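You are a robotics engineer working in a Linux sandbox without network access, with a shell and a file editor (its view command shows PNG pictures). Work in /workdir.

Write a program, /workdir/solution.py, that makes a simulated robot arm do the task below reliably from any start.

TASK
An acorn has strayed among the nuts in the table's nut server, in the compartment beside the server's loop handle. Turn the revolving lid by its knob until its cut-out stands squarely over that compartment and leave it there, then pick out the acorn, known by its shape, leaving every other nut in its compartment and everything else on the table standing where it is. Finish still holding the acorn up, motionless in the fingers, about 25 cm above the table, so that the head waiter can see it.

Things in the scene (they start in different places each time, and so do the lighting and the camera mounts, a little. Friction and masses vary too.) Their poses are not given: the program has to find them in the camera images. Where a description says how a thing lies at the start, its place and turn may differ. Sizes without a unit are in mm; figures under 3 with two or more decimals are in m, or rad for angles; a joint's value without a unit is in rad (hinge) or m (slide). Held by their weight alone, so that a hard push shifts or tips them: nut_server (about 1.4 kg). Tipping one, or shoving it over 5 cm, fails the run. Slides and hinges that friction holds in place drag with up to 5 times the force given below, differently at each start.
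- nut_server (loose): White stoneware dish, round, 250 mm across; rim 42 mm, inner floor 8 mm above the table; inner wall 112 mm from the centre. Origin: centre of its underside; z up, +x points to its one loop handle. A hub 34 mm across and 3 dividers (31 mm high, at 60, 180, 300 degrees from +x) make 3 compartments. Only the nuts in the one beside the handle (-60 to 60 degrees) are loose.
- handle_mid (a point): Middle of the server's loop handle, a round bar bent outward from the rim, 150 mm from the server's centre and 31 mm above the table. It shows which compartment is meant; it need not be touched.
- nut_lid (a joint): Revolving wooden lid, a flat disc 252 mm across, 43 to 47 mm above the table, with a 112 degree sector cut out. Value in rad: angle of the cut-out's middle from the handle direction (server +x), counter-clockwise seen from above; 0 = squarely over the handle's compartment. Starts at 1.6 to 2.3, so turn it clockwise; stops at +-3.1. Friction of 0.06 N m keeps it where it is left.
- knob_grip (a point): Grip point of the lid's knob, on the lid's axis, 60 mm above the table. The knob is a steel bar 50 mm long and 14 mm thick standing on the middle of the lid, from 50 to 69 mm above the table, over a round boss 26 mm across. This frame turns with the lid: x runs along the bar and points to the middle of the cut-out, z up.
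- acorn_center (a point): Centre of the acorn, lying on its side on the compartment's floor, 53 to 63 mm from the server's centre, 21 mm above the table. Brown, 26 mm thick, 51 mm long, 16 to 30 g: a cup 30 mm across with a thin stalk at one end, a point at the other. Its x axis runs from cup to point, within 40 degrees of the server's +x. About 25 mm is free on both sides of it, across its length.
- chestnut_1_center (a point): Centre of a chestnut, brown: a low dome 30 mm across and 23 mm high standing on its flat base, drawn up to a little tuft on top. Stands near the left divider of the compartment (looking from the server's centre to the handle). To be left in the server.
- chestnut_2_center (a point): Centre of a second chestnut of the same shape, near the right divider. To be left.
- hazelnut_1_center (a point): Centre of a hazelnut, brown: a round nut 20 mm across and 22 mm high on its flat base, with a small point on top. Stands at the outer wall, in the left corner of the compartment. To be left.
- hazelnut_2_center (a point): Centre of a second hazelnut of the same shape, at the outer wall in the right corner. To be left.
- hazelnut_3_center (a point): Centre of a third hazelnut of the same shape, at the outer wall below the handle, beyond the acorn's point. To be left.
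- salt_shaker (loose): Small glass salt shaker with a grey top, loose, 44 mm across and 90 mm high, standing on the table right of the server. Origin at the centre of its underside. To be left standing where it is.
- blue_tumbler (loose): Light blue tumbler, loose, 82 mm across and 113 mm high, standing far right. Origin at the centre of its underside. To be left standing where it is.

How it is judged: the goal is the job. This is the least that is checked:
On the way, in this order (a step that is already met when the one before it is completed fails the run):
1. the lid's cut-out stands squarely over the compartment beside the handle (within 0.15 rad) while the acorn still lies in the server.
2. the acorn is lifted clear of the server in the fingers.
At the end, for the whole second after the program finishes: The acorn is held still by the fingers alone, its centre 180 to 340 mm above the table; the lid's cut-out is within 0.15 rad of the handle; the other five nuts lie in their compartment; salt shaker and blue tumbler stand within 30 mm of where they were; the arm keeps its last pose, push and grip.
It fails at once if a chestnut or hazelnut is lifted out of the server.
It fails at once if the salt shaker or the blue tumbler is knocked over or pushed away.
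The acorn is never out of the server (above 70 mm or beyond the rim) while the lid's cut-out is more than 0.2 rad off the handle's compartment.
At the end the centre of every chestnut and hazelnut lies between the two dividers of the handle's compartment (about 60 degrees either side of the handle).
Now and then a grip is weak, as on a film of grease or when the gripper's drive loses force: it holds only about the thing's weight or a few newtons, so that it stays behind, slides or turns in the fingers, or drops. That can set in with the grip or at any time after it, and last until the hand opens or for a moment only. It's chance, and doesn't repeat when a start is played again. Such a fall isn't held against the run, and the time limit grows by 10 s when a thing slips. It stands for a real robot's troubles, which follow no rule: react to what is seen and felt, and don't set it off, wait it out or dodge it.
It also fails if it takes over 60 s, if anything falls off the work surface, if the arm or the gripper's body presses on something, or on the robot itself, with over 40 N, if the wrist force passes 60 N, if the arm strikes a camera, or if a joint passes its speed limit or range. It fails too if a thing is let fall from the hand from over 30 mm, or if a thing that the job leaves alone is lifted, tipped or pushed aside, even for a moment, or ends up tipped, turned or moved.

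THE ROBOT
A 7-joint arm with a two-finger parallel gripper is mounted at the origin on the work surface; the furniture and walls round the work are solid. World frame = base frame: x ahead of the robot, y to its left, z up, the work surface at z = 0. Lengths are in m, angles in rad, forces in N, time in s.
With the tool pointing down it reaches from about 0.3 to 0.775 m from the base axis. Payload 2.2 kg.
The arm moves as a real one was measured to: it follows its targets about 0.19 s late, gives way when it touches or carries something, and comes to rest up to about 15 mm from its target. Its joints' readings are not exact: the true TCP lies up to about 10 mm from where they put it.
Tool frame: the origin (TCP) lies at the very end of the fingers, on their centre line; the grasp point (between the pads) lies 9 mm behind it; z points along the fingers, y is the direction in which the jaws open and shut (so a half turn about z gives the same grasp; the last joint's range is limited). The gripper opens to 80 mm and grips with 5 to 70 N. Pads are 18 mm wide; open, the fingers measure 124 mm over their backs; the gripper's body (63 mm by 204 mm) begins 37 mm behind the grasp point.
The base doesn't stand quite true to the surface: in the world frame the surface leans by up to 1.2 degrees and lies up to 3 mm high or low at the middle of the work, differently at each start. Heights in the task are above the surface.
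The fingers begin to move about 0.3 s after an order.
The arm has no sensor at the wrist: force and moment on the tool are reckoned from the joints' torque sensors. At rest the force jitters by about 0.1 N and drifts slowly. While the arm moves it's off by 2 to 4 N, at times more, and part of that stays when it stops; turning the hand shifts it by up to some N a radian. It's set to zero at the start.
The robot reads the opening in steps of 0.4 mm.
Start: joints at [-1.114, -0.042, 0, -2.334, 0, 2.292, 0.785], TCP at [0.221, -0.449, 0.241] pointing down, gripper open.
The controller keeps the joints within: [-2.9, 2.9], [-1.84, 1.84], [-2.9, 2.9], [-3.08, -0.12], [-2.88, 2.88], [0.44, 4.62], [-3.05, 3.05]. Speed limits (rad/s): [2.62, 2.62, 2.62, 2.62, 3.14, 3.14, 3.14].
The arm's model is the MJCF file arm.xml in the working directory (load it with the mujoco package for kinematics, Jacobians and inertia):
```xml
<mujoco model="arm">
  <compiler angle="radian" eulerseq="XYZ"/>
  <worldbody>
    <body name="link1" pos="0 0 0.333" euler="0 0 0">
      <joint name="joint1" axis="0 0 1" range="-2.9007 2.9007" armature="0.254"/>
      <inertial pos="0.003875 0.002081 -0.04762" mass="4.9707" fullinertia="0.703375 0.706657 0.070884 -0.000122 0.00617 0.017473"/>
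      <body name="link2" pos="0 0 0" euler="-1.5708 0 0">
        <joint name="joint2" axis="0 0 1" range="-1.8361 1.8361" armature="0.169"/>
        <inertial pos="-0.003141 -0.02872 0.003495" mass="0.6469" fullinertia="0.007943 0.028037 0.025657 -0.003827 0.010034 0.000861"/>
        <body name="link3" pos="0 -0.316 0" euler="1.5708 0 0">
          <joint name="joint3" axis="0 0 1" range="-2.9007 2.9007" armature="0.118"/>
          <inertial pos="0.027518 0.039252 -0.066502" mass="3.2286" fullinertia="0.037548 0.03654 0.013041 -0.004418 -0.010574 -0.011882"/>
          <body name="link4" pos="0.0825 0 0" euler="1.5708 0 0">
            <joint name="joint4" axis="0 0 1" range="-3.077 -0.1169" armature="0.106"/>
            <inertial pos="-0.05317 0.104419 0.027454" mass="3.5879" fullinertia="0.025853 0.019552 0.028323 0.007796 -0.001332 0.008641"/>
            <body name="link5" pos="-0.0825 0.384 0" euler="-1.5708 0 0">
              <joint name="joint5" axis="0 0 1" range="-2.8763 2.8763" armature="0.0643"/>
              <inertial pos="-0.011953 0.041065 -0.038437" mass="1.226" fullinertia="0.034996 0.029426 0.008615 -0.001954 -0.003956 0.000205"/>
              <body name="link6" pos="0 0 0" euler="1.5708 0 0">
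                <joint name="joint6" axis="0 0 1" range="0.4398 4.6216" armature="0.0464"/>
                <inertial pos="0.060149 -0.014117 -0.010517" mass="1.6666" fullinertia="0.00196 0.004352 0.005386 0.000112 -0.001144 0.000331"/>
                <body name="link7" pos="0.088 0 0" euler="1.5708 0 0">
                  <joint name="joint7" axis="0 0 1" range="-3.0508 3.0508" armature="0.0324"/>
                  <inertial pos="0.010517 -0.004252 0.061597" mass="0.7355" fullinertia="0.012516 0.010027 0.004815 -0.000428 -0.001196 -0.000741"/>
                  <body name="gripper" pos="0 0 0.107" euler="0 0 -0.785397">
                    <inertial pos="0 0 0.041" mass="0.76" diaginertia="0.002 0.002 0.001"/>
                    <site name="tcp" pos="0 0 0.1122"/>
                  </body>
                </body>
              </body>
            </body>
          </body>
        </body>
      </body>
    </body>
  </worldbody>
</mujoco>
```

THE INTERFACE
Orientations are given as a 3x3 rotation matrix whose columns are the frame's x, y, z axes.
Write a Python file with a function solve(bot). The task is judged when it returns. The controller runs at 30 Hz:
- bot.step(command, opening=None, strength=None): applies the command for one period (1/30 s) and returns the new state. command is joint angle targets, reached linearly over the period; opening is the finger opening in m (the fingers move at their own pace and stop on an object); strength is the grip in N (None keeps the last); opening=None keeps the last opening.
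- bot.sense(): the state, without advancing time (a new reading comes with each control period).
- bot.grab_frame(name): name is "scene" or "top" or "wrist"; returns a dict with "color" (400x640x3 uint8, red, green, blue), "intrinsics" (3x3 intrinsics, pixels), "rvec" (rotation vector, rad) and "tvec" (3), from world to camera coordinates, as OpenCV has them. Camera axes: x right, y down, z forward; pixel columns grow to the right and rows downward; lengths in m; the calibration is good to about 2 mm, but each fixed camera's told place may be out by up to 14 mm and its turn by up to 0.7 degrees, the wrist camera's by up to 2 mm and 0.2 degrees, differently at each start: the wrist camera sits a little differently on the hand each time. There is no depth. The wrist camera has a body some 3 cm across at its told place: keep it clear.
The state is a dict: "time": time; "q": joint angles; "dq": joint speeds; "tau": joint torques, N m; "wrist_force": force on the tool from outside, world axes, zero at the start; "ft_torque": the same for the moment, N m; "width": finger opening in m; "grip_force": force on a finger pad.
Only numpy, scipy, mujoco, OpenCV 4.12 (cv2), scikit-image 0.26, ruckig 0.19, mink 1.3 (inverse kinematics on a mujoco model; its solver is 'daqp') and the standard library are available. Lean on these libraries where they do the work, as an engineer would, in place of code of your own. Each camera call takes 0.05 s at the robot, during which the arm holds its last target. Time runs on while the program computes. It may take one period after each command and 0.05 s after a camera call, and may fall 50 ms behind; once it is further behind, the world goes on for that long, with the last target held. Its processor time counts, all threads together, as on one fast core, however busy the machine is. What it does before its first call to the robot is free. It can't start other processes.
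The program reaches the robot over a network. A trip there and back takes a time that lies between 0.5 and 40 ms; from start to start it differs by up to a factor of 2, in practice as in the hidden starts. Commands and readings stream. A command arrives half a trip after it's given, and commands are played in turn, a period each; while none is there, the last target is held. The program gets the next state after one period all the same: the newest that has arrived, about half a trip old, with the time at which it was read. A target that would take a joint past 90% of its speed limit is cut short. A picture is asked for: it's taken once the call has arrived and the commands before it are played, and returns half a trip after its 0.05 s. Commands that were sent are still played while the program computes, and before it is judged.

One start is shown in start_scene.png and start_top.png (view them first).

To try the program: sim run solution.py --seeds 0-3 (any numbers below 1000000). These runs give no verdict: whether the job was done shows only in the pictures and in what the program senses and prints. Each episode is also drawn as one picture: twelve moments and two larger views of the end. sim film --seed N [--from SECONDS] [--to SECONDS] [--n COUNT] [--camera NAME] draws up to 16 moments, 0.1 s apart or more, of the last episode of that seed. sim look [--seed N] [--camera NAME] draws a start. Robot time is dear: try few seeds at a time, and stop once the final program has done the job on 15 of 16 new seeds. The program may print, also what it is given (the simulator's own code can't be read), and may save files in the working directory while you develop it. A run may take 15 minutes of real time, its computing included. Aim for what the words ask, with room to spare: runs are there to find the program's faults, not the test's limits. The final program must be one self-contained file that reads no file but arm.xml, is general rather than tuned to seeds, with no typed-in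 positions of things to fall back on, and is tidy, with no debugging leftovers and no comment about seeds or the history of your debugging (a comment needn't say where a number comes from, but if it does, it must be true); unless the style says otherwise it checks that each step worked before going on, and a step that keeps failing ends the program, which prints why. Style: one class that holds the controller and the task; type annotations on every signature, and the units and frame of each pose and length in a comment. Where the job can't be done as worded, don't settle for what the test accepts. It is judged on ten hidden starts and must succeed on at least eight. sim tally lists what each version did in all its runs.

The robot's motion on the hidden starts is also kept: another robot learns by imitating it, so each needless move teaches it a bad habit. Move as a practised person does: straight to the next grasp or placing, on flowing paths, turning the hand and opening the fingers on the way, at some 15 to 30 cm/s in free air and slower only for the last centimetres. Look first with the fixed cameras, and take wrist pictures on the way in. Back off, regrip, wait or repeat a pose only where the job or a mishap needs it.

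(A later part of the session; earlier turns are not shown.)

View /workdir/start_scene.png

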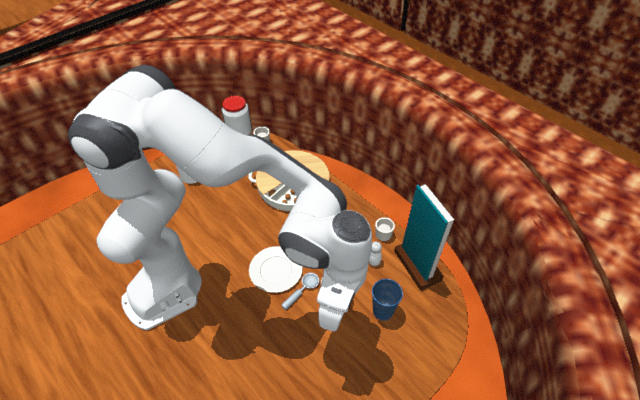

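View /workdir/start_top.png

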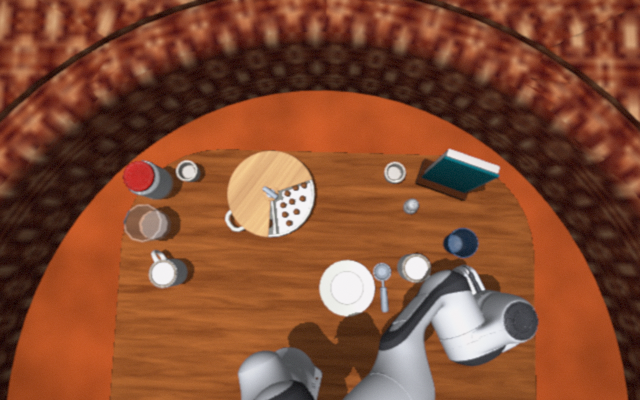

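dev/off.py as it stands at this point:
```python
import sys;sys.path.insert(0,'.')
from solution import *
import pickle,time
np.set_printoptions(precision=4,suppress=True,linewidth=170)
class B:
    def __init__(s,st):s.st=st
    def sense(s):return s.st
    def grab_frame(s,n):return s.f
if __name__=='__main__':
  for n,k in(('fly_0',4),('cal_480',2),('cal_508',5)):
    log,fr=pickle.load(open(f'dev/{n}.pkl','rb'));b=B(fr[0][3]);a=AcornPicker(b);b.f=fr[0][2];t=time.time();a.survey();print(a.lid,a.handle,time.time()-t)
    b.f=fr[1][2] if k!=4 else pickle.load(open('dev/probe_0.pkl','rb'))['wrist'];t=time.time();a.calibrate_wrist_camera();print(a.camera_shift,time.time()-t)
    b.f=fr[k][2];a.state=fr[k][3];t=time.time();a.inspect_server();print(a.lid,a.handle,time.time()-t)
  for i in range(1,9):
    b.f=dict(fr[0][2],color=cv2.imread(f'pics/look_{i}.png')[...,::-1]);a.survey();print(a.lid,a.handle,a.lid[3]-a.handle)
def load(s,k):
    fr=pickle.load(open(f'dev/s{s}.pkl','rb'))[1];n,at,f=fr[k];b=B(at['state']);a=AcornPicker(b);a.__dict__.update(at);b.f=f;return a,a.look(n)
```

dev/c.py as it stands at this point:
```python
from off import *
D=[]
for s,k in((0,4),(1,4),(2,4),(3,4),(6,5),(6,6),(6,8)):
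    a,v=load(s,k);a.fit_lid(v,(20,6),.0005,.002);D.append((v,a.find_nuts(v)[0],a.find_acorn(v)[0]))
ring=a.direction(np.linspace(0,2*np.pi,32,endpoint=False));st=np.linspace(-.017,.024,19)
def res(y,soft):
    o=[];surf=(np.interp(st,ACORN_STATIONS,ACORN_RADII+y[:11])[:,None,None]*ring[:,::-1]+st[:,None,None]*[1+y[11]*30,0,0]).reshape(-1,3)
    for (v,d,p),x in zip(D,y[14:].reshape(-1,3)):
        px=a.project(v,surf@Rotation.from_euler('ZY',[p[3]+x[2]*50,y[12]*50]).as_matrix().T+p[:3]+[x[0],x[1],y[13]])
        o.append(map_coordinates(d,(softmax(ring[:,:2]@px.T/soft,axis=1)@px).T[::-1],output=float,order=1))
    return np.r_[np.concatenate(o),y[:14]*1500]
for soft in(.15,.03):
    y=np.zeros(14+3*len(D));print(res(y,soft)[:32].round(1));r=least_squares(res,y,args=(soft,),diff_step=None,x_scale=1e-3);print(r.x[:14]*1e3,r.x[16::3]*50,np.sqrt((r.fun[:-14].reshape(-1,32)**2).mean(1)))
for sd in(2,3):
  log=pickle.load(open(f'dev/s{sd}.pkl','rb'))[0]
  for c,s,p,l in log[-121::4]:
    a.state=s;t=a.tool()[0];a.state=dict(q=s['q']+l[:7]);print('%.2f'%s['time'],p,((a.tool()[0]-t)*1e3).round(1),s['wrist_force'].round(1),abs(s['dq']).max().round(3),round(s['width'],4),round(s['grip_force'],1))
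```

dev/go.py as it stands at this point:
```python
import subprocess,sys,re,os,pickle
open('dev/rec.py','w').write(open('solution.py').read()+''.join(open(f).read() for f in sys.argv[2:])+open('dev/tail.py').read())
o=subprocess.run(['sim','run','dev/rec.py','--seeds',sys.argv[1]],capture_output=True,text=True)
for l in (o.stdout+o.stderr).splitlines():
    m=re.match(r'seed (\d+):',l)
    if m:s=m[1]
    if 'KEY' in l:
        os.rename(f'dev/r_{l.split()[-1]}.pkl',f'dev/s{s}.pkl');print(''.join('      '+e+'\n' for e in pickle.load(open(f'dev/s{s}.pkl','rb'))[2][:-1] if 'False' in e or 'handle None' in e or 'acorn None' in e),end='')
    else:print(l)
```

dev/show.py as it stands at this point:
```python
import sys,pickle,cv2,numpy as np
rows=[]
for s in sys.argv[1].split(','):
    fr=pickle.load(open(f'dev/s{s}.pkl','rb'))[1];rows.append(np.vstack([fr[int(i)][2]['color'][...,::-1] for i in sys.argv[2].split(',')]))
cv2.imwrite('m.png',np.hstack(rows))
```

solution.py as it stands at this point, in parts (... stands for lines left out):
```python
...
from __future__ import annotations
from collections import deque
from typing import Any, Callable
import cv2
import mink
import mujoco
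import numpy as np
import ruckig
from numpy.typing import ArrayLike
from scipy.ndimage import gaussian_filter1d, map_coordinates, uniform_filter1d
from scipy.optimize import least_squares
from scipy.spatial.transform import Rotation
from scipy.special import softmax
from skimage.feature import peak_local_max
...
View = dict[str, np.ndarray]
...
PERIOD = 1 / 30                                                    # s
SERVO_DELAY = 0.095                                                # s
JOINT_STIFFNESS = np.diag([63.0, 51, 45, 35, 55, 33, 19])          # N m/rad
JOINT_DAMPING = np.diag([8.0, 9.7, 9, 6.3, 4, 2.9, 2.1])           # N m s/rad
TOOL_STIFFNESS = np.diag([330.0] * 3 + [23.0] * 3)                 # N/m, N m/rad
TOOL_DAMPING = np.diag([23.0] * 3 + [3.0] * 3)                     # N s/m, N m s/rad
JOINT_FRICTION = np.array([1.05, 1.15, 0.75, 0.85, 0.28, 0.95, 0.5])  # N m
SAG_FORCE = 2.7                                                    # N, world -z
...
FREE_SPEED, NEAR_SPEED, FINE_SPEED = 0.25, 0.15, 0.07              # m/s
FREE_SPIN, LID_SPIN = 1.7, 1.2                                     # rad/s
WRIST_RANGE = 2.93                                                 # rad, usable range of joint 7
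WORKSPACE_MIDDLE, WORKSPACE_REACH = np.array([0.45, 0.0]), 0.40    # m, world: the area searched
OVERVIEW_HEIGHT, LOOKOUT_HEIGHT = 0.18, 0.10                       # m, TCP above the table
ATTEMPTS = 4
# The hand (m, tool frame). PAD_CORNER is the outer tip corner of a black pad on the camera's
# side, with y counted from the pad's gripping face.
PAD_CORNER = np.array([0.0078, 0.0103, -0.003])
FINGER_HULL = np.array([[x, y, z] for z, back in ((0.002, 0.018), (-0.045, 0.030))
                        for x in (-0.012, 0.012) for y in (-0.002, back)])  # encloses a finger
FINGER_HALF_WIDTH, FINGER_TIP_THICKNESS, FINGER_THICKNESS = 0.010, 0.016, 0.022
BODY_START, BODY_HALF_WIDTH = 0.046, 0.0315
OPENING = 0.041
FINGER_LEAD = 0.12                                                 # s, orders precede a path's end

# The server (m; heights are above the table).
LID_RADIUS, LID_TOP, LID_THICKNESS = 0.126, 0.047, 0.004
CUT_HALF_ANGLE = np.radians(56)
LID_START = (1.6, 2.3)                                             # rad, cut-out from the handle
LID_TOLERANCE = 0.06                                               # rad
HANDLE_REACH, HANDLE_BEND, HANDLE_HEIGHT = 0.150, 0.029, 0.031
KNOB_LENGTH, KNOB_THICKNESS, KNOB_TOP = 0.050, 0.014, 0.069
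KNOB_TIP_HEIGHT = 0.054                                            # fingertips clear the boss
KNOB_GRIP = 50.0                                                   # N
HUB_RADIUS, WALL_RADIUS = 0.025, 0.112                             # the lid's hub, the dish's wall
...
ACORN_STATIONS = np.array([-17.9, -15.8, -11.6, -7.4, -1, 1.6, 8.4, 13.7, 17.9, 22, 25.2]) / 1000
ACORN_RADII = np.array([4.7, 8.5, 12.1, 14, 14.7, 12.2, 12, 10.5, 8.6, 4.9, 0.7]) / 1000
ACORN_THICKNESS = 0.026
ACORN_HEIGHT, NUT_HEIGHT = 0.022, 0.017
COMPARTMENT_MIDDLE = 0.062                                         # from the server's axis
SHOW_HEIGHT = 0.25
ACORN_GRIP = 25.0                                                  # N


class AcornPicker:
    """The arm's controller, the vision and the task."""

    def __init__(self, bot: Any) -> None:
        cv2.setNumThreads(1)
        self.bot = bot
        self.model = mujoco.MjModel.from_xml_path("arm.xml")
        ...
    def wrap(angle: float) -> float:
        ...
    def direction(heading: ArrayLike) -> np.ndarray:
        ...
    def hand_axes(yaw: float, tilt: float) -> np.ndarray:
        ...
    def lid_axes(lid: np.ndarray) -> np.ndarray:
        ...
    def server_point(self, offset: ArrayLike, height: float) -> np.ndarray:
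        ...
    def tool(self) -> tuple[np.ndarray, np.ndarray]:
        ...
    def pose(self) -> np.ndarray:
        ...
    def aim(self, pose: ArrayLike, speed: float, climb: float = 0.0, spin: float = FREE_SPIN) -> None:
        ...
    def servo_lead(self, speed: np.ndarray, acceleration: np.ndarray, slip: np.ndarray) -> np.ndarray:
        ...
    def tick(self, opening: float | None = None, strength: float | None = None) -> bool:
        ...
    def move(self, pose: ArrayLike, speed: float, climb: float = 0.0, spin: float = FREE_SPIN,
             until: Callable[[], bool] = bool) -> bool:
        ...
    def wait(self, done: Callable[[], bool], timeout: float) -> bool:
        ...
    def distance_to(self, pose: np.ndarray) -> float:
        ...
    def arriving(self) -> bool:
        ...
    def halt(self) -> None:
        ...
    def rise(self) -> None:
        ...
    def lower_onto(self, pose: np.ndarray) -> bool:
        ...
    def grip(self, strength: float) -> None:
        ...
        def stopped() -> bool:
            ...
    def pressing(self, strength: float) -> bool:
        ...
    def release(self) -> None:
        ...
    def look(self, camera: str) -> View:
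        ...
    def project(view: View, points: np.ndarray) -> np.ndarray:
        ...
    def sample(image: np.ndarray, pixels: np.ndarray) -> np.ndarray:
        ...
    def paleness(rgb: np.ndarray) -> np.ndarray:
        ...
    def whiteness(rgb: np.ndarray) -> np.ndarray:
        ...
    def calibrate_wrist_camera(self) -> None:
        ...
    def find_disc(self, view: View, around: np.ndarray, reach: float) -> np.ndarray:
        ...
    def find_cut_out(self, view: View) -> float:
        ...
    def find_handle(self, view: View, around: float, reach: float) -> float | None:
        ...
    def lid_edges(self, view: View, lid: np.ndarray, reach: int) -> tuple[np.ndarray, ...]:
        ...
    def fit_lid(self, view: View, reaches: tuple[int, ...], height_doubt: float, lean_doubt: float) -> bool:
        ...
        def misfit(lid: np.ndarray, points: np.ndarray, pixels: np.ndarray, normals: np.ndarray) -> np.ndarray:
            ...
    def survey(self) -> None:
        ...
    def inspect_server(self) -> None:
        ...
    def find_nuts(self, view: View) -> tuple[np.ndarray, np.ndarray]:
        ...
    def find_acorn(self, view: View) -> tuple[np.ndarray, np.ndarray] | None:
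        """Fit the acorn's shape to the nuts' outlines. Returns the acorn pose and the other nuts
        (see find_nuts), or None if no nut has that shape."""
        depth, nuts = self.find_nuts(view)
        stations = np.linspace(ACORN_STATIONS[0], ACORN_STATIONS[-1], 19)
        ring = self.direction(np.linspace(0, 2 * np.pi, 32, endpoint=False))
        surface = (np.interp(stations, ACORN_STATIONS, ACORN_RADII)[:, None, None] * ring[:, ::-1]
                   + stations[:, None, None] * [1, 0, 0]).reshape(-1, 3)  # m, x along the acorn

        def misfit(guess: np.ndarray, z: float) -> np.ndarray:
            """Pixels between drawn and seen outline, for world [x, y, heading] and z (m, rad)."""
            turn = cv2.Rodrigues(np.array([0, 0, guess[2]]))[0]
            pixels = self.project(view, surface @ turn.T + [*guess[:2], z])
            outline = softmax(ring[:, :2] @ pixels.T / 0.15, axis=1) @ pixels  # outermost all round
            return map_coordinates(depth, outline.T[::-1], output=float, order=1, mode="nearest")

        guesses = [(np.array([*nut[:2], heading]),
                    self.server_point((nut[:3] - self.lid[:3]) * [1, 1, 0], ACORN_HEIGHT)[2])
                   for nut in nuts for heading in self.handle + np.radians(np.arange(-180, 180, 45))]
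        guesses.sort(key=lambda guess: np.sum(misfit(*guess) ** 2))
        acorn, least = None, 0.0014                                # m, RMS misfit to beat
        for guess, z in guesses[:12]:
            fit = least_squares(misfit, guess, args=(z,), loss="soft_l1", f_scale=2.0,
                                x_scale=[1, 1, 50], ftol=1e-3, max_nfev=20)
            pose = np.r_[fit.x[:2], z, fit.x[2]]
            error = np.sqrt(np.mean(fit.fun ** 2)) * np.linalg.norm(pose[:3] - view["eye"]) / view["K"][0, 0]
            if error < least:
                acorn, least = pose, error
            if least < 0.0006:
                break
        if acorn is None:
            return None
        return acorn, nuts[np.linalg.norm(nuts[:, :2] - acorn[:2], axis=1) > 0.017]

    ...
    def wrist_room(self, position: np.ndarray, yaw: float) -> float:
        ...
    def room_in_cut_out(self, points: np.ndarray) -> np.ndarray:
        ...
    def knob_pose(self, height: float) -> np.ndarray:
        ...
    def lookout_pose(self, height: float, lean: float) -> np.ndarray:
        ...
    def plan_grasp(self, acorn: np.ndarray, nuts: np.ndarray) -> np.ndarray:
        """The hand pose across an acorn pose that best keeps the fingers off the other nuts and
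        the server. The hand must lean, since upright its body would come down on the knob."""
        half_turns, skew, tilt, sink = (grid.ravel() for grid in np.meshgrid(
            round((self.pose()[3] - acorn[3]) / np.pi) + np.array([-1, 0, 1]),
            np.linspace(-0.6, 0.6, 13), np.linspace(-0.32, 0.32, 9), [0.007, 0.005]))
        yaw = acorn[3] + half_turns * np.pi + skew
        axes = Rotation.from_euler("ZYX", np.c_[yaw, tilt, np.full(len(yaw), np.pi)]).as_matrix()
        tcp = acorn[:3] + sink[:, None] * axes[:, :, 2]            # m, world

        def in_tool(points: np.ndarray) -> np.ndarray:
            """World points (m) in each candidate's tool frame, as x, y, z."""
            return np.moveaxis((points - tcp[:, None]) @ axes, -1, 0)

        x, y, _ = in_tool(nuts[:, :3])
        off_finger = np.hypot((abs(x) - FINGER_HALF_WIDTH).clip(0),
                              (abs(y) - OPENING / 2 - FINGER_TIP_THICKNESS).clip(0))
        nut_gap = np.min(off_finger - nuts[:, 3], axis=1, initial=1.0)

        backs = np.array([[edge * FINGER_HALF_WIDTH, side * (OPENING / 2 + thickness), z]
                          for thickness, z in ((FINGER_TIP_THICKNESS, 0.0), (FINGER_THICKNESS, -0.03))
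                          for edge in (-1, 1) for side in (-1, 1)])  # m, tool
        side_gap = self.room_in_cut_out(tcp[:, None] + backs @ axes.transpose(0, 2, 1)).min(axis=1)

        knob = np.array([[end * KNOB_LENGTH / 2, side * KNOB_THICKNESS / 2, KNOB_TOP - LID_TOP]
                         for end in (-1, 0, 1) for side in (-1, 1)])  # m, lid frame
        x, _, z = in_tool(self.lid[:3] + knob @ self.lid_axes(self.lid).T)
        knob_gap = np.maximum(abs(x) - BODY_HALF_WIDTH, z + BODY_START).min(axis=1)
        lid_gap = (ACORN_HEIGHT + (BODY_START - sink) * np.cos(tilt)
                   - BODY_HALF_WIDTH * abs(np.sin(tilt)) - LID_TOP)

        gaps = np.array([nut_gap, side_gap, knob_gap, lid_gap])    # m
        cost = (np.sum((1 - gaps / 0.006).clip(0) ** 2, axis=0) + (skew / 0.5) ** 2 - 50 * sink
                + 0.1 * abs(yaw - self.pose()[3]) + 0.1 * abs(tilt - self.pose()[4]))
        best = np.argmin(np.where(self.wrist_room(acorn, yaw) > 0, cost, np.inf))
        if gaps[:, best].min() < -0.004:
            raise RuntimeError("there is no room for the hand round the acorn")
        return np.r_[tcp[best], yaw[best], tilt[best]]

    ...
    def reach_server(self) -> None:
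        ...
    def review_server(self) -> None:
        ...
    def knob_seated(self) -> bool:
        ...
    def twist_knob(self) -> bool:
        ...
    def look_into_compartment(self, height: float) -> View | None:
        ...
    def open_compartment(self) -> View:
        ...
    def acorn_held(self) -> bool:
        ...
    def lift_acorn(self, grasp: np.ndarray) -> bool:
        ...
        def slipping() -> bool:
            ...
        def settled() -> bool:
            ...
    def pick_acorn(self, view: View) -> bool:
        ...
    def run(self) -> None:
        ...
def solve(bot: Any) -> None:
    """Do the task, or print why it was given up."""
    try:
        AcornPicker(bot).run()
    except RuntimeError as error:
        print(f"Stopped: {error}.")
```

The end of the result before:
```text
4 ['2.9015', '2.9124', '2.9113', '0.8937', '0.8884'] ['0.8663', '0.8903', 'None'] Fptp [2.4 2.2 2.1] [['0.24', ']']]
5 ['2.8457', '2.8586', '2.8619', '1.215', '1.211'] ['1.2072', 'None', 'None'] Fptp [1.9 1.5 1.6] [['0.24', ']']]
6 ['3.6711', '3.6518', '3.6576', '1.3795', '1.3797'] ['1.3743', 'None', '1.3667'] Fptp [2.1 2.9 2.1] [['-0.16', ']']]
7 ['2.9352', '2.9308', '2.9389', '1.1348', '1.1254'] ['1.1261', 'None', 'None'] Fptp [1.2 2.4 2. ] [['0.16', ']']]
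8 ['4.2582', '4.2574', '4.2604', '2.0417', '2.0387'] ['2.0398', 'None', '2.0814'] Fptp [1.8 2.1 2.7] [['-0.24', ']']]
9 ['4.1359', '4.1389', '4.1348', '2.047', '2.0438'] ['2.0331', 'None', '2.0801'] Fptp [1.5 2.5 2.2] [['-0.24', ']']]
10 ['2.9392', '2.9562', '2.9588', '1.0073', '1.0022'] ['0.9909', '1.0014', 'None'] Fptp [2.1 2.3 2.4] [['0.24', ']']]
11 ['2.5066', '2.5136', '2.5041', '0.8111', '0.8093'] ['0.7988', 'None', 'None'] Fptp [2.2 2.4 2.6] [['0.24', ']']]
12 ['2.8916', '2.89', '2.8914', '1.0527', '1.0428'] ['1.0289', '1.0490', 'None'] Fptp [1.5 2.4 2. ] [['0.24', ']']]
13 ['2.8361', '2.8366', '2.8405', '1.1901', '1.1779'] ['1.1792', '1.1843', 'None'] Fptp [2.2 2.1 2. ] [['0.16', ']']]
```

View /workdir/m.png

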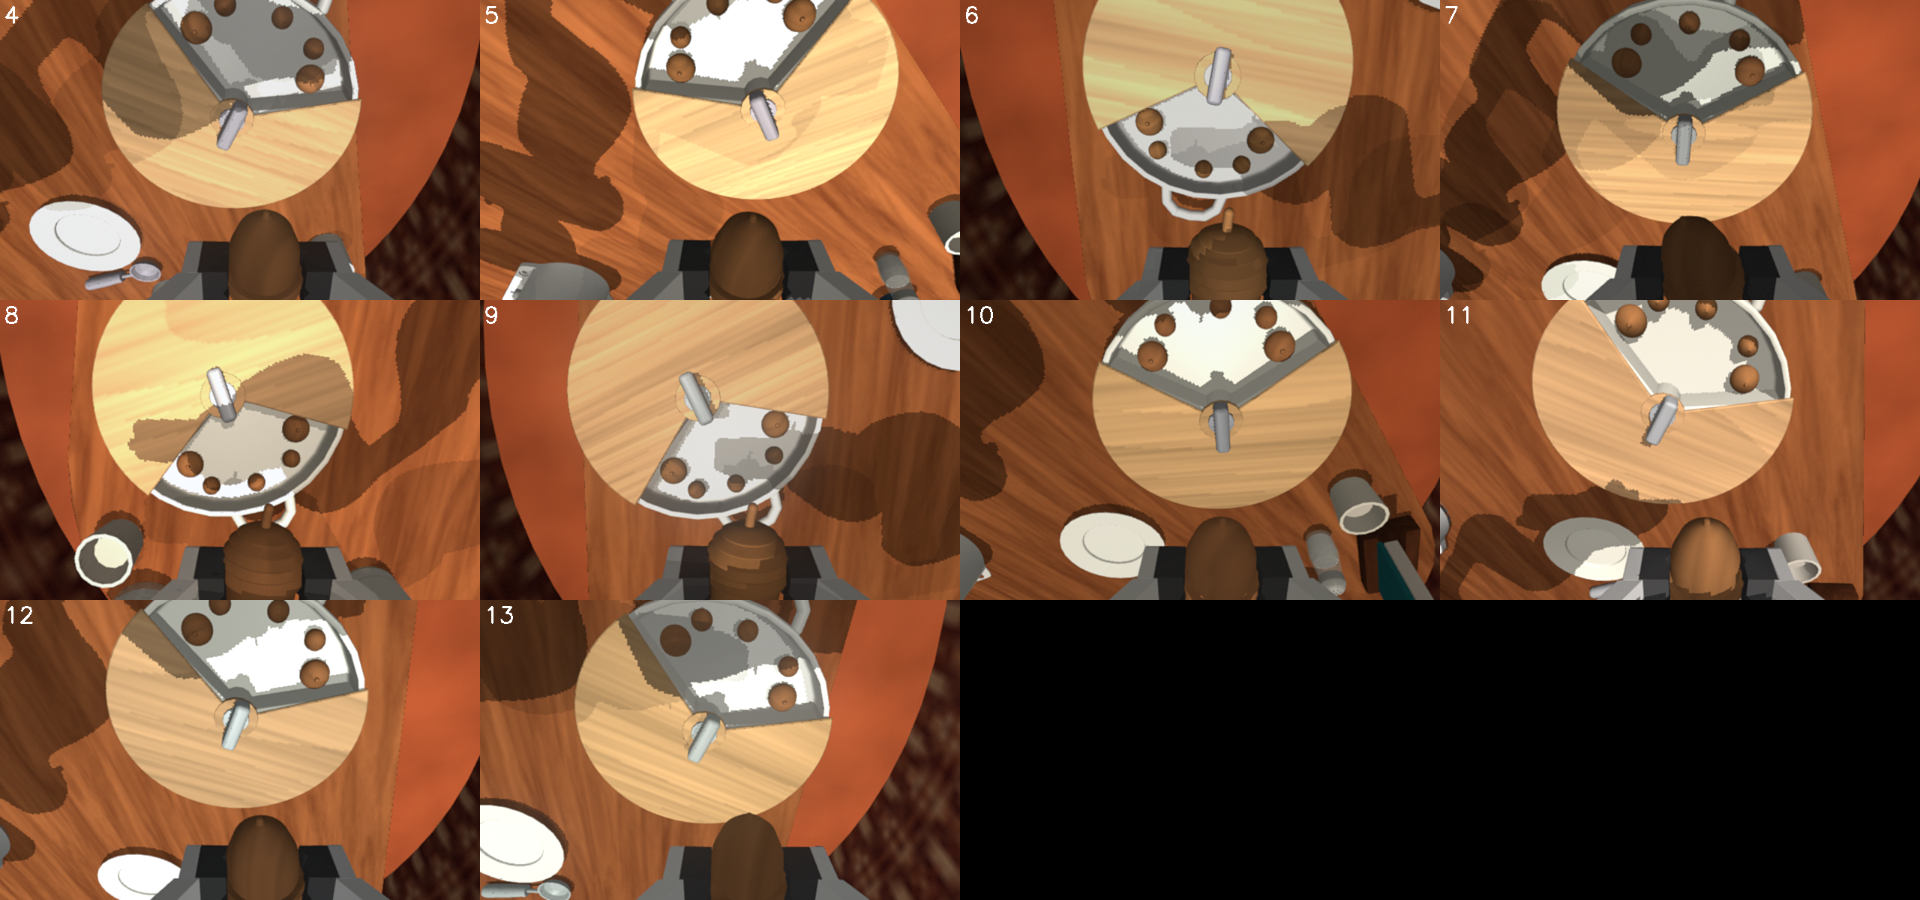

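```bash
cd /workdir; sed -i 's/^OPENING = 0.041/OPENING = 0.039/' solution.py; cat > dev/c.py <<'E'
from off import *
import off
g={};exec(open('solution.py').read().replace("        if gaps[:, best].min()","        print(gaps[:,best]*1e3,round(skew[best],2),tilt[best].round(2),sink[best])\n        if gaps[:, best].min()").replace("        if acorn is None:","        print('rms',round(least*1e3,2),end=' ')\n        if acorn is None:"),g);off.AcornPicker=g['AcornPicker']
for s in range(14):
    a,v=load(s,4);a.fit_lid(v,(20,6),.0005,.002);t=time.time();r=a.find_acorn(v);print(s,round(time.time()-t,3),round(r[0][3]-a.handle,2),end=' ');a.path.current_position=list(a.lookout_pose(.1,.2));a.plan_grasp(*r)
E
python dev/c.py | tail -14
cat > dev/inject.py <<'E'

_tick=AcornPicker.tick
def _t2(self,opening=None,strength=None):
    d=self.__dict__;n=d.setdefault('_n',0)
    if strength:d['_t']=self.state['time'];d['_s']=strength
    if n==0 and self.yielding and self.state['time']>d['_t']+1.2:
        d['_n']=1;strength=5.;opening=KOPEN
    if n==1 and d.get('_s')==ACORN_GRIP and self.state['time']>d['_t']+WHEN:
        d['_n']=2;d['_t2']=self.state['time']
        if DROP:opening=.034
        else:strength=5.
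    if n==2 and DROP and self.state['time']>d['_t2']+.2:d['_n']=3;opening=0.
    return _tick(self,opening,strength)
AcornPicker.tick=_t2
E
echo "KOPEN=None;WHEN=1.0;DROP=False" > dev/i1.py; echo "KOPEN=.026;WHEN=.7;DROP=True" > dev/i2.py;  echo "KOPEN=None;WHEN=1.6;DROP=True" > dev/i3.py
python dev/go.py 20 dev/i1.py dev/inject.py;python dev/go.py 21 dev/i2.py dev/inject.py;python dev/go.py 22-23 dev/i3.py dev/inject.py
```

```text
rms 0.38 0 0.027 -0.0 [ 9.1161 21.5057 13.2591  8.4833] 0.0 0.16 0.007
rms 0.25 1 0.02 0.05 [ 7.906  13.9358  7.3673  8.4833] 0.0 -0.16 0.007
rms 0.32 2 0.021 -0.24 [ 8.8866 15.54   10.7745  8.4833] 0.0 0.16 0.007
rms 0.22 3 0.019 0.24 [ 8.2825 11.7036  6.9919  5.3945] 0.0 -0.24 0.007
rms 0.38 4 0.018 0.42 [9.8044 7.1222 6.473  5.3945] 0.0 0.24 0.007
rms 0.38 5 0.021 -0.52 [ 8.3489 12.4378  6.9814  5.3945] 0.1 0.24 0.007
rms 0.4 6 0.016 0.18 [ 6.2903 12.5595  6.9483  8.4833] 0.0 -0.16 0.007
rms 0.27 7 0.02 0.36 [ 4.909  18.4182 13.5488  8.4833] -0.3 0.16 0.007
rms 0.23 8 0.022 -0.42 [ 8.3509 13.0353  6.0501  5.3945] 0.1 -0.24 0.007
rms 0.36 9 0.021 -0.53 [ 3.3434 11.1196  6.3385  5.3945] 0.1 -0.24 0.007
rms 0.38 10 0.02 -0.09 [ 8.6343 16.6776  8.3475  5.3945] 0.0 0.24 0.007
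rms 0.29 11 0.023 0.46 [2.1461 9.7217 6.8764 5.3945] 0.0 0.24 0.007
rms 0.27 12 0.022 0.43 [ 9.7974 13.6036  6.3767  5.3945] -0.1 0.24 0.007
rms 0.31 13 0.019 0.47 [ 7.4638 10.8864  6.3689  8.4833] 0.0 0.16 0.007
seed 20: ran (24.52 s)
  peaks (forces smoothed over 0.04 s; joint_speed as a share of its limit): {'wrist_N': 6.46, 'joint_speed': 0.4}
  printed:
    The lid is not where it should be: looking again.
    The grip on the acorn did not hold.
    The lid is square over the compartment and the acorn is held up.
    END t=22.1 z=0.243 drift=0.05 dq=0.004 w=0.0257 lid=True None turns=-1 acorn [53. -2.] 0.25 nuts 5 [1.2 2.4 3.5 3.1 1.8]
      1.68 find_handle None 3.497993050470821 cpu=0.000
seed 20 drawn, picture: /workdir/pics/film_24_20.png
1 run
seed 21: ran (22.52 s)
  peaks (forces smoothed over 0.04 s; joint_speed as a share of its limit): {'wrist_N': 5.67, 'joint_speed': 0.4}
  printed:
    The knob is not square in the fingers: gripping it again.
    The grip on the acorn did not hold.
    The lid is square over the compartment and the acorn is held up.
    END t=20.2 z=0.245 drift=0.19 dq=0.009 w=0.0254 lid=True None turns=0 acorn [61. -1.] 0.51 nuts 5 [2.7 1.  1.8 1.4]
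seed 21 drawn, picture: /workdir/pics/film_25_21.png
1 run
seed 22: ran (22.37 s)
  peaks (forces smoothed over 0.04 s; joint_speed as a share of its limit): {'wrist_N': 6.02, 'joint_speed': 0.43}
  printed:
    The knob is not square in the fingers: gripping it again.
    The grip on the acorn did not hold.
    No nut in the compartment has the acorn's shape.
    No nut in the compartment has the acorn's shape.
    No nut in the compartment has the acorn's shape.
    Stopped: the acorn could not be picked out.
    END t=19.9 z=0.140 drift=1.58 dq=0.021 w=0.0390 lid=True None turns=-1 acorn [63.  5.] -0.54 nuts 5 [ 1.5  1.6 18.6  0.8  0.7 54.4 55.7]
      1.65 find_handle None 3.748465220167757 cpu=0.000
      15.69 find_acorn None  cpu=0.068
      16.62 find_acorn None  cpu=0.083
      17.31 find_acorn None  cpu=0.068
      18.27 find_acorn None  cpu=0.084
      18.97 find_acorn None  cpu=0.072
      19.93 find_acorn None  cpu=0.068
seed 23: ran (22.54 s)
  peaks (forces smoothed over 0.04 s; joint_speed as a share of its limit): {'wrist_N': 11.74, 'joint_speed': 0.4}
  printed:
    The knob is not square in the fingers: gripping it again.
    The grip on the acorn did not hold.
    The lid is square over the compartment and the acorn is held up.
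    END t=20.2 z=0.245 drift=0.15 dq=0.007 w=0.0254 lid=True None turns=0 acorn [61. -2.] 0.19 nuts 5 [1.2 1.8 0.5 0.9 0.8]
      2.78 find_handle None 2.996317471383583 cpu=0.004
      14.69 lower_onto False  cpu=0.024
seed 22 drawn, picture: /workdir/pics/film_27_22.png
seed 23 drawn, picture: /workdir/pics/film_27_23.png
2 run
```

```bash
cd /workdir; python dev/show.py 20,22,23 4,-3,-2,-1; python -c "
import pickle,numpy as np
np.set_printoptions(precision=3,suppress=True,linewidth=170)
for sd,a,b in((20,4,8),(23,12.8,15.6)):
  log,fr,ev=pickle.load(open(f'dev/s{sd}.pkl','rb'));print('\n'.join(ev[6:]))
  for c,s,p,l in log[::3]:
    if a<s['time']<b:print('%.2f'%s['time'],p,s['wrist_force'].round(1),round(s['width'],4),round(s['grip_force'],1))
"
```

View /workdir/m.png

```text
2.58 fit_lid True [ 0.4913 -0.1172  0.0516  3.4966 -0.0208 -0.0138] cpu=0.008
3.35 lower_onto True  cpu=0.047
4.05 grip None [-0.1214  0.8302 -0.2586] cpu=0.045
6.48 release None  cpu=0.027
7.18 fit_lid True [ 0.4943 -0.1166  0.0504  1.7595 -0.0205 -0.009 ] cpu=0.012
8.48 fit_lid True [ 0.4919 -0.1204  0.0511  1.7381 -0.003  -0.0161] cpu=0.012
8.48 find_handle 1.6101708469903304 1.7380618703482447 cpu=0.004
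9.65 fit_lid True [ 0.4914 -0.1188  0.0512  1.7388 -0.0076 -0.0163] cpu=0.011
10.45 lower_onto True  cpu=0.050
11.15 grip None [-0.1659 -0.067  -0.3015] cpu=0.047
12.08 release None  cpu=0.030
12.78 fit_lid True [ 0.4926 -0.117   0.0511  1.6125 -0.008  -0.0162] cpu=0.007
12.78 find_acorn [ 0.4924 -0.0643  0.0257  1.8669]  cpu=0.068
12.78 plan_grasp [ 0.4927 -0.0659  0.0189 -1.3747 -0.24  ]  cpu=0.004
14.15 lower_onto True  cpu=0.032
14.75 grip None [ 0.6545  0.8993 -0.2631] cpu=0.030
16.65 lower_onto True  cpu=0.027
17.15 release None  cpu=0.018
18.25 fit_lid True [ 0.4925 -0.1164  0.0515  1.6139 -0.0187 -0.0163] cpu=0.008
18.25 find_acorn [ 0.4933 -0.0647  0.0257  1.7613]  cpu=0.012
18.25 plan_grasp [ 0.4935 -0.0664  0.0189 -1.4803 -0.24  ]  cpu=0.004
19.62 lower_onto True  cpu=0.024
20.22 grip None [-0.0494 -0.0978 -0.5543] cpu=0.023
23.15 fit_lid True [ 0.493  -0.1197  0.0516  1.6121  0.0009 -0.0186] cpu=0.008
23.15 find_handle None 1.612075890106111 cpu=0.000
4.08 [ 0.491 -0.117  0.059  0.355  0.   ] [-3.7 -5.3  0.2] 0.0136 49.9
4.18 [ 0.491 -0.117  0.059  0.348  0.   ] [-3.6 -5.2  0.1] 0.0136 49.9
4.28 [ 0.491 -0.117  0.059  0.317  0.   ] [-3.  -5.6  0.5] 0.0136 49.9
4.38 [ 0.491 -0.117  0.059  0.252  0.   ] [-4.9 -5.   0.9] 0.0136 49.9
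4.48 [ 0.491 -0.117  0.059  0.154  0.   ] [-3.9 -5.2 -0.1] 0.0136 49.9
4.58 [ 0.491 -0.117  0.059  0.037  0.   ] [-2.5 -5.9 -1.9] 0.0136 49.9
4.68 [ 0.491 -0.117  0.059 -0.083  0.   ] [-3.2 -3.8  0.1] 0.0148 5.2
4.78 [ 0.491 -0.117  0.059 -0.203  0.   ] [-2.2 -4.3  1.2] 0.0148 5.2
4.88 [ 0.491 -0.117  0.059 -0.323  0.   ] [-4.2 -4.1  0.9] 0.0148 5.2
4.98 [ 0.491 -0.117  0.059 -0.443  0.   ] [-2.8 -3.8  0.9] 0.0148 5.2
5.08 [ 0.491 -0.117  0.059 -0.563  0.   ] [-3.8 -2.9  2. ] 0.0152 5.2
5.18 [ 0.491 -0.117  0.059 -0.683  0.   ] [-2.8 -3.4  1.2] 0.0152 5.3
5.28 [ 0.491 -0.117  0.059 -0.803  0.   ] [-2.6 -2.2  0.8] 0.0152 5.3
5.38 [ 0.491 -0.117  0.059 -0.923  0.   ] [-2.8 -0.5  1.8] 0.0152 5.3
5.48 [ 0.491 -0.117  0.059 -1.043  0.   ] [-1.5 -1.5  1.1] 0.0156 5.3
5.58 [ 0.491 -0.117  0.059 -1.163  0.   ] [-0.6 -0.1 -0.6] 0.0156 5.3
5.68 [ 0.491 -0.117  0.059 -1.281  0.   ] [-0.3 -0.6 -0.1] 0.0156 5.3
5.78 [ 0.491 -0.117  0.059 -1.386  0.   ] [-1.6 -0.6  0.4] 0.0156 5.3
5.88 [ 0.491 -0.117  0.059 -1.46   0.   ] [-0.5 -0.7 -0.2] 0.0156 5.3
5.98 [ 0.491 -0.117  0.059 -1.499  0.   ] [-0.5 -0.9  0.7] 0.0156 5.2
6.08 [ 0.491 -0.117  0.059 -1.51   0.   ] [0.3 0.1 1.2] 0.0156 5.1
6.18 [ 0.491 -0.117  0.059 -1.511  0.   ] [ 0.9 -0.8  0.7] 0.0156 5.1
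6.28 [ 0.491 -0.117  0.059 -1.511  0.   ] [ 0.9 -0.4  1.2] 0.0156 5.1
6.38 [ 0.491 -0.117  0.059 -1.511  0.   ] [3.2 0.5 0.7] 0.0164 0.0
6.48 [ 0.491 -0.117  0.059 -1.511  0.   ] [3.6 0.8 1.5] 0.0242 0.0
6.58 [ 0.491 -0.117  0.059 -1.511 -0.002] [ 2.8 -0.2  1. ] 0.0339 0.0
6.68 [ 0.491 -0.113  0.061 -1.511 -0.013] [2.7 0.3 0.2] 0.0382 0.0
6.78 [ 0.49  -0.104  0.068 -1.511 -0.041] [ 2.7 -1.  -0.9] 0.039 0.0
6.88 [ 0.489 -0.091  0.077 -1.511 -0.082] [ 2.1 -1.5 -1.1] 0.039 0.0
6.98 [ 0.488 -0.077  0.087 -1.511 -0.128] [1.9 0.3 0.3] 0.039 0.0
7.08 [ 0.488 -0.065  0.096 -1.511 -0.167] [ 2.6  0.6 -0.4] 0.039 0.0
7.18 [ 0.487 -0.057  0.101 -1.511 -0.191] [ 2.4  0.9 -0.5] 0.039 0.0
7.35 [ 0.487 -0.055  0.103 -1.511 -0.197] [ 2.8  1.4 -1.4] 0.039 0.0
7.45 [ 0.488 -0.057  0.104 -1.511 -0.185] [ 3.2  2.  -1. ] 0.039 0.0
7.55 [ 0.488 -0.06   0.108 -1.511 -0.164] [ 2.3  3.2 -1.8] 0.039 0.0
7.65 [ 0.488 -0.063  0.116 -1.511 -0.143] [ 1.7  1.8 -1.9] 0.039 0.0
7.75 [ 0.489 -0.067  0.131 -1.511 -0.122] [ 2.4  1.7 -2.2] 0.039 0.0
7.85 [ 0.489 -0.07   0.15  -1.511 -0.101] [ 2.7  0.9 -2.4] 0.039 0.0
7.95 [ 0.489 -0.073  0.171 -1.511 -0.079] [ 2.2  1.4 -1.2] 0.039 0.0
3.67 fit_lid True [ 0.5107  0.0216  0.0522  2.9978 -0.0146 -0.0083] cpu=0.007
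4.43 lower_onto True  cpu=0.028
5.13 grip None [ 0.1434  0.7896 -0.1884] cpu=0.026
7.37 release None  cpu=0.019
8.77 grip None [-0.7534 -0.3318 -0.1201] cpu=0.027
10.23 release None  cpu=0.019
10.93 fit_lid True [ 0.5104  0.0208  0.0529  0.9456 -0.0149 -0.0274] cpu=0.008
10.93 find_acorn [0.5477 0.0689 0.0282 1.1354]  cpu=0.020
10.93 plan_grasp [0.5472 0.0679 0.0213 1.1354 0.16  ]  cpu=0.000
12.36 lower_onto True  cpu=0.032
12.96 grip None [ 0.1539  0.3613 -0.255 ] cpu=0.030
14.69 lower_onto False  cpu=0.024
15.32 release None  cpu=0.016
16.36 fit_lid True [ 0.5102  0.0211  0.0528  0.9452 -0.0147 -0.0273] cpu=0.008
16.36 find_acorn [0.5576 0.0648 0.0285 1.1756]  cpu=0.016
16.36 plan_grasp [0.557  0.0639 0.0216 0.9756 0.16  ]  cpu=0.000
17.75 lower_onto True  cpu=0.029
18.35 grip None [ 0.0323  0.6893 -0.293 ] cpu=0.024
21.18 fit_lid True [ 0.5113  0.0184  0.0526  0.9416 -0.0204 -0.0259] cpu=0.008
21.18 find_handle None 0.9415713939831633 cpu=0.000
12.82 [0.547 0.068 0.021 1.135 0.16 ] [-9.7  3.2  0.4] 0.0273 0.1
12.93 [0.547 0.068 0.021 1.135 0.16 ] [-9.6  3.1  0.1] 0.0254 25.0
13.03 [0.547 0.068 0.021 1.135 0.16 ] [-9.5  3.1  0.2] 0.0254 25.0
13.12 [0.548 0.068 0.024 1.135 0.16 ] [-10.5   3.4  -0.2] 0.0254 25.0
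13.22 [0.548 0.069 0.03  1.135 0.16 ] [-10.5   1.8  -0.8] 0.0257 5.9
13.32 [0.548 0.069 0.041 1.135 0.16 ] [-11.8   2.7  -2.2] 0.0257 5.2
13.43 [0.549 0.07  0.054 1.135 0.16 ] [-10.9   2.   -2.7] 0.0257 5.2
13.53 [0.549 0.07  0.064 1.135 0.16 ] [-10.4   2.4  -2. ] 0.0257 5.2
13.62 [0.549 0.07  0.069 1.135 0.16 ] [-10.6   1.6  -2.1] 0.0257 5.2
13.72 [0.549 0.07  0.071 1.135 0.16 ] [-10.2   2.   -2.3] 0.0257 5.2
13.82 [0.549 0.07  0.071 1.135 0.16 ] [-9.9  1.7 -2.3] 0.0257 5.2
13.93 [0.549 0.07  0.07  1.135 0.16 ] [-10.    1.1  -2. ] 0.0257 5.2
14.03 [0.549 0.07  0.065 1.135 0.16 ] [-10.    1.5   0.4] 0.0257 5.2
14.12 [0.549 0.07  0.058 1.135 0.16 ] [-10.6   2.9   0.5] 0.0257 5.2
14.22 [0.549 0.07  0.051 1.135 0.16 ] [-11.3   2.8   1.2] 0.0257 5.2
14.32 [0.548 0.069 0.044 1.135 0.16 ] [-11.3   2.8   1.1] 0.0261 0.0
14.43 [0.548 0.069 0.039 1.135 0.16 ] [-10.7   2.3   1. ] 0.0324 0.0
14.53 [0.548 0.069 0.034 1.135 0.16 ] [-10.2   3.3   1.7] 0.0331 0.0
14.62 [0.548 0.069 0.03  1.135 0.16 ] [-10.7   3.5   1.6] 0.0254 0.0
14.72 [0.548 0.069 0.027 1.135 0.16 ] [-16.1   3.3   8.6] 0.0199 23.3
14.82 [0.548 0.068 0.025 1.135 0.16 ] [-14.7   2.6   9.5] 0.0195 23.5
14.93 [0.548 0.068 0.025 1.135 0.16 ] [-14.9   3.1   9.5] 0.0195 23.5
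15.03 [0.548 0.068 0.025 1.135 0.16 ] [-15.    3.2   9.3] 0.0195 23.6
15.12 [0.548 0.068 0.025 1.135 0.16 ] [-15.    3.3   9.5] 0.0195 23.7
15.22 [0.548 0.068 0.025 1.135 0.16 ] [-12.4   3.6   7.5] 0.0203 3.8
15.32 [0.548 0.068 0.025 1.135 0.16 ] [-11.4   4.1   3.8] 0.0281 0.8
15.43 [0.548 0.068 0.026 1.135 0.16 ] [-10.    3.2   1.6] 0.0367 0.0
15.53 [0.548 0.068 0.029 1.135 0.16 ] [-11.3   3.4   0.1] 0.0386 0.0
```

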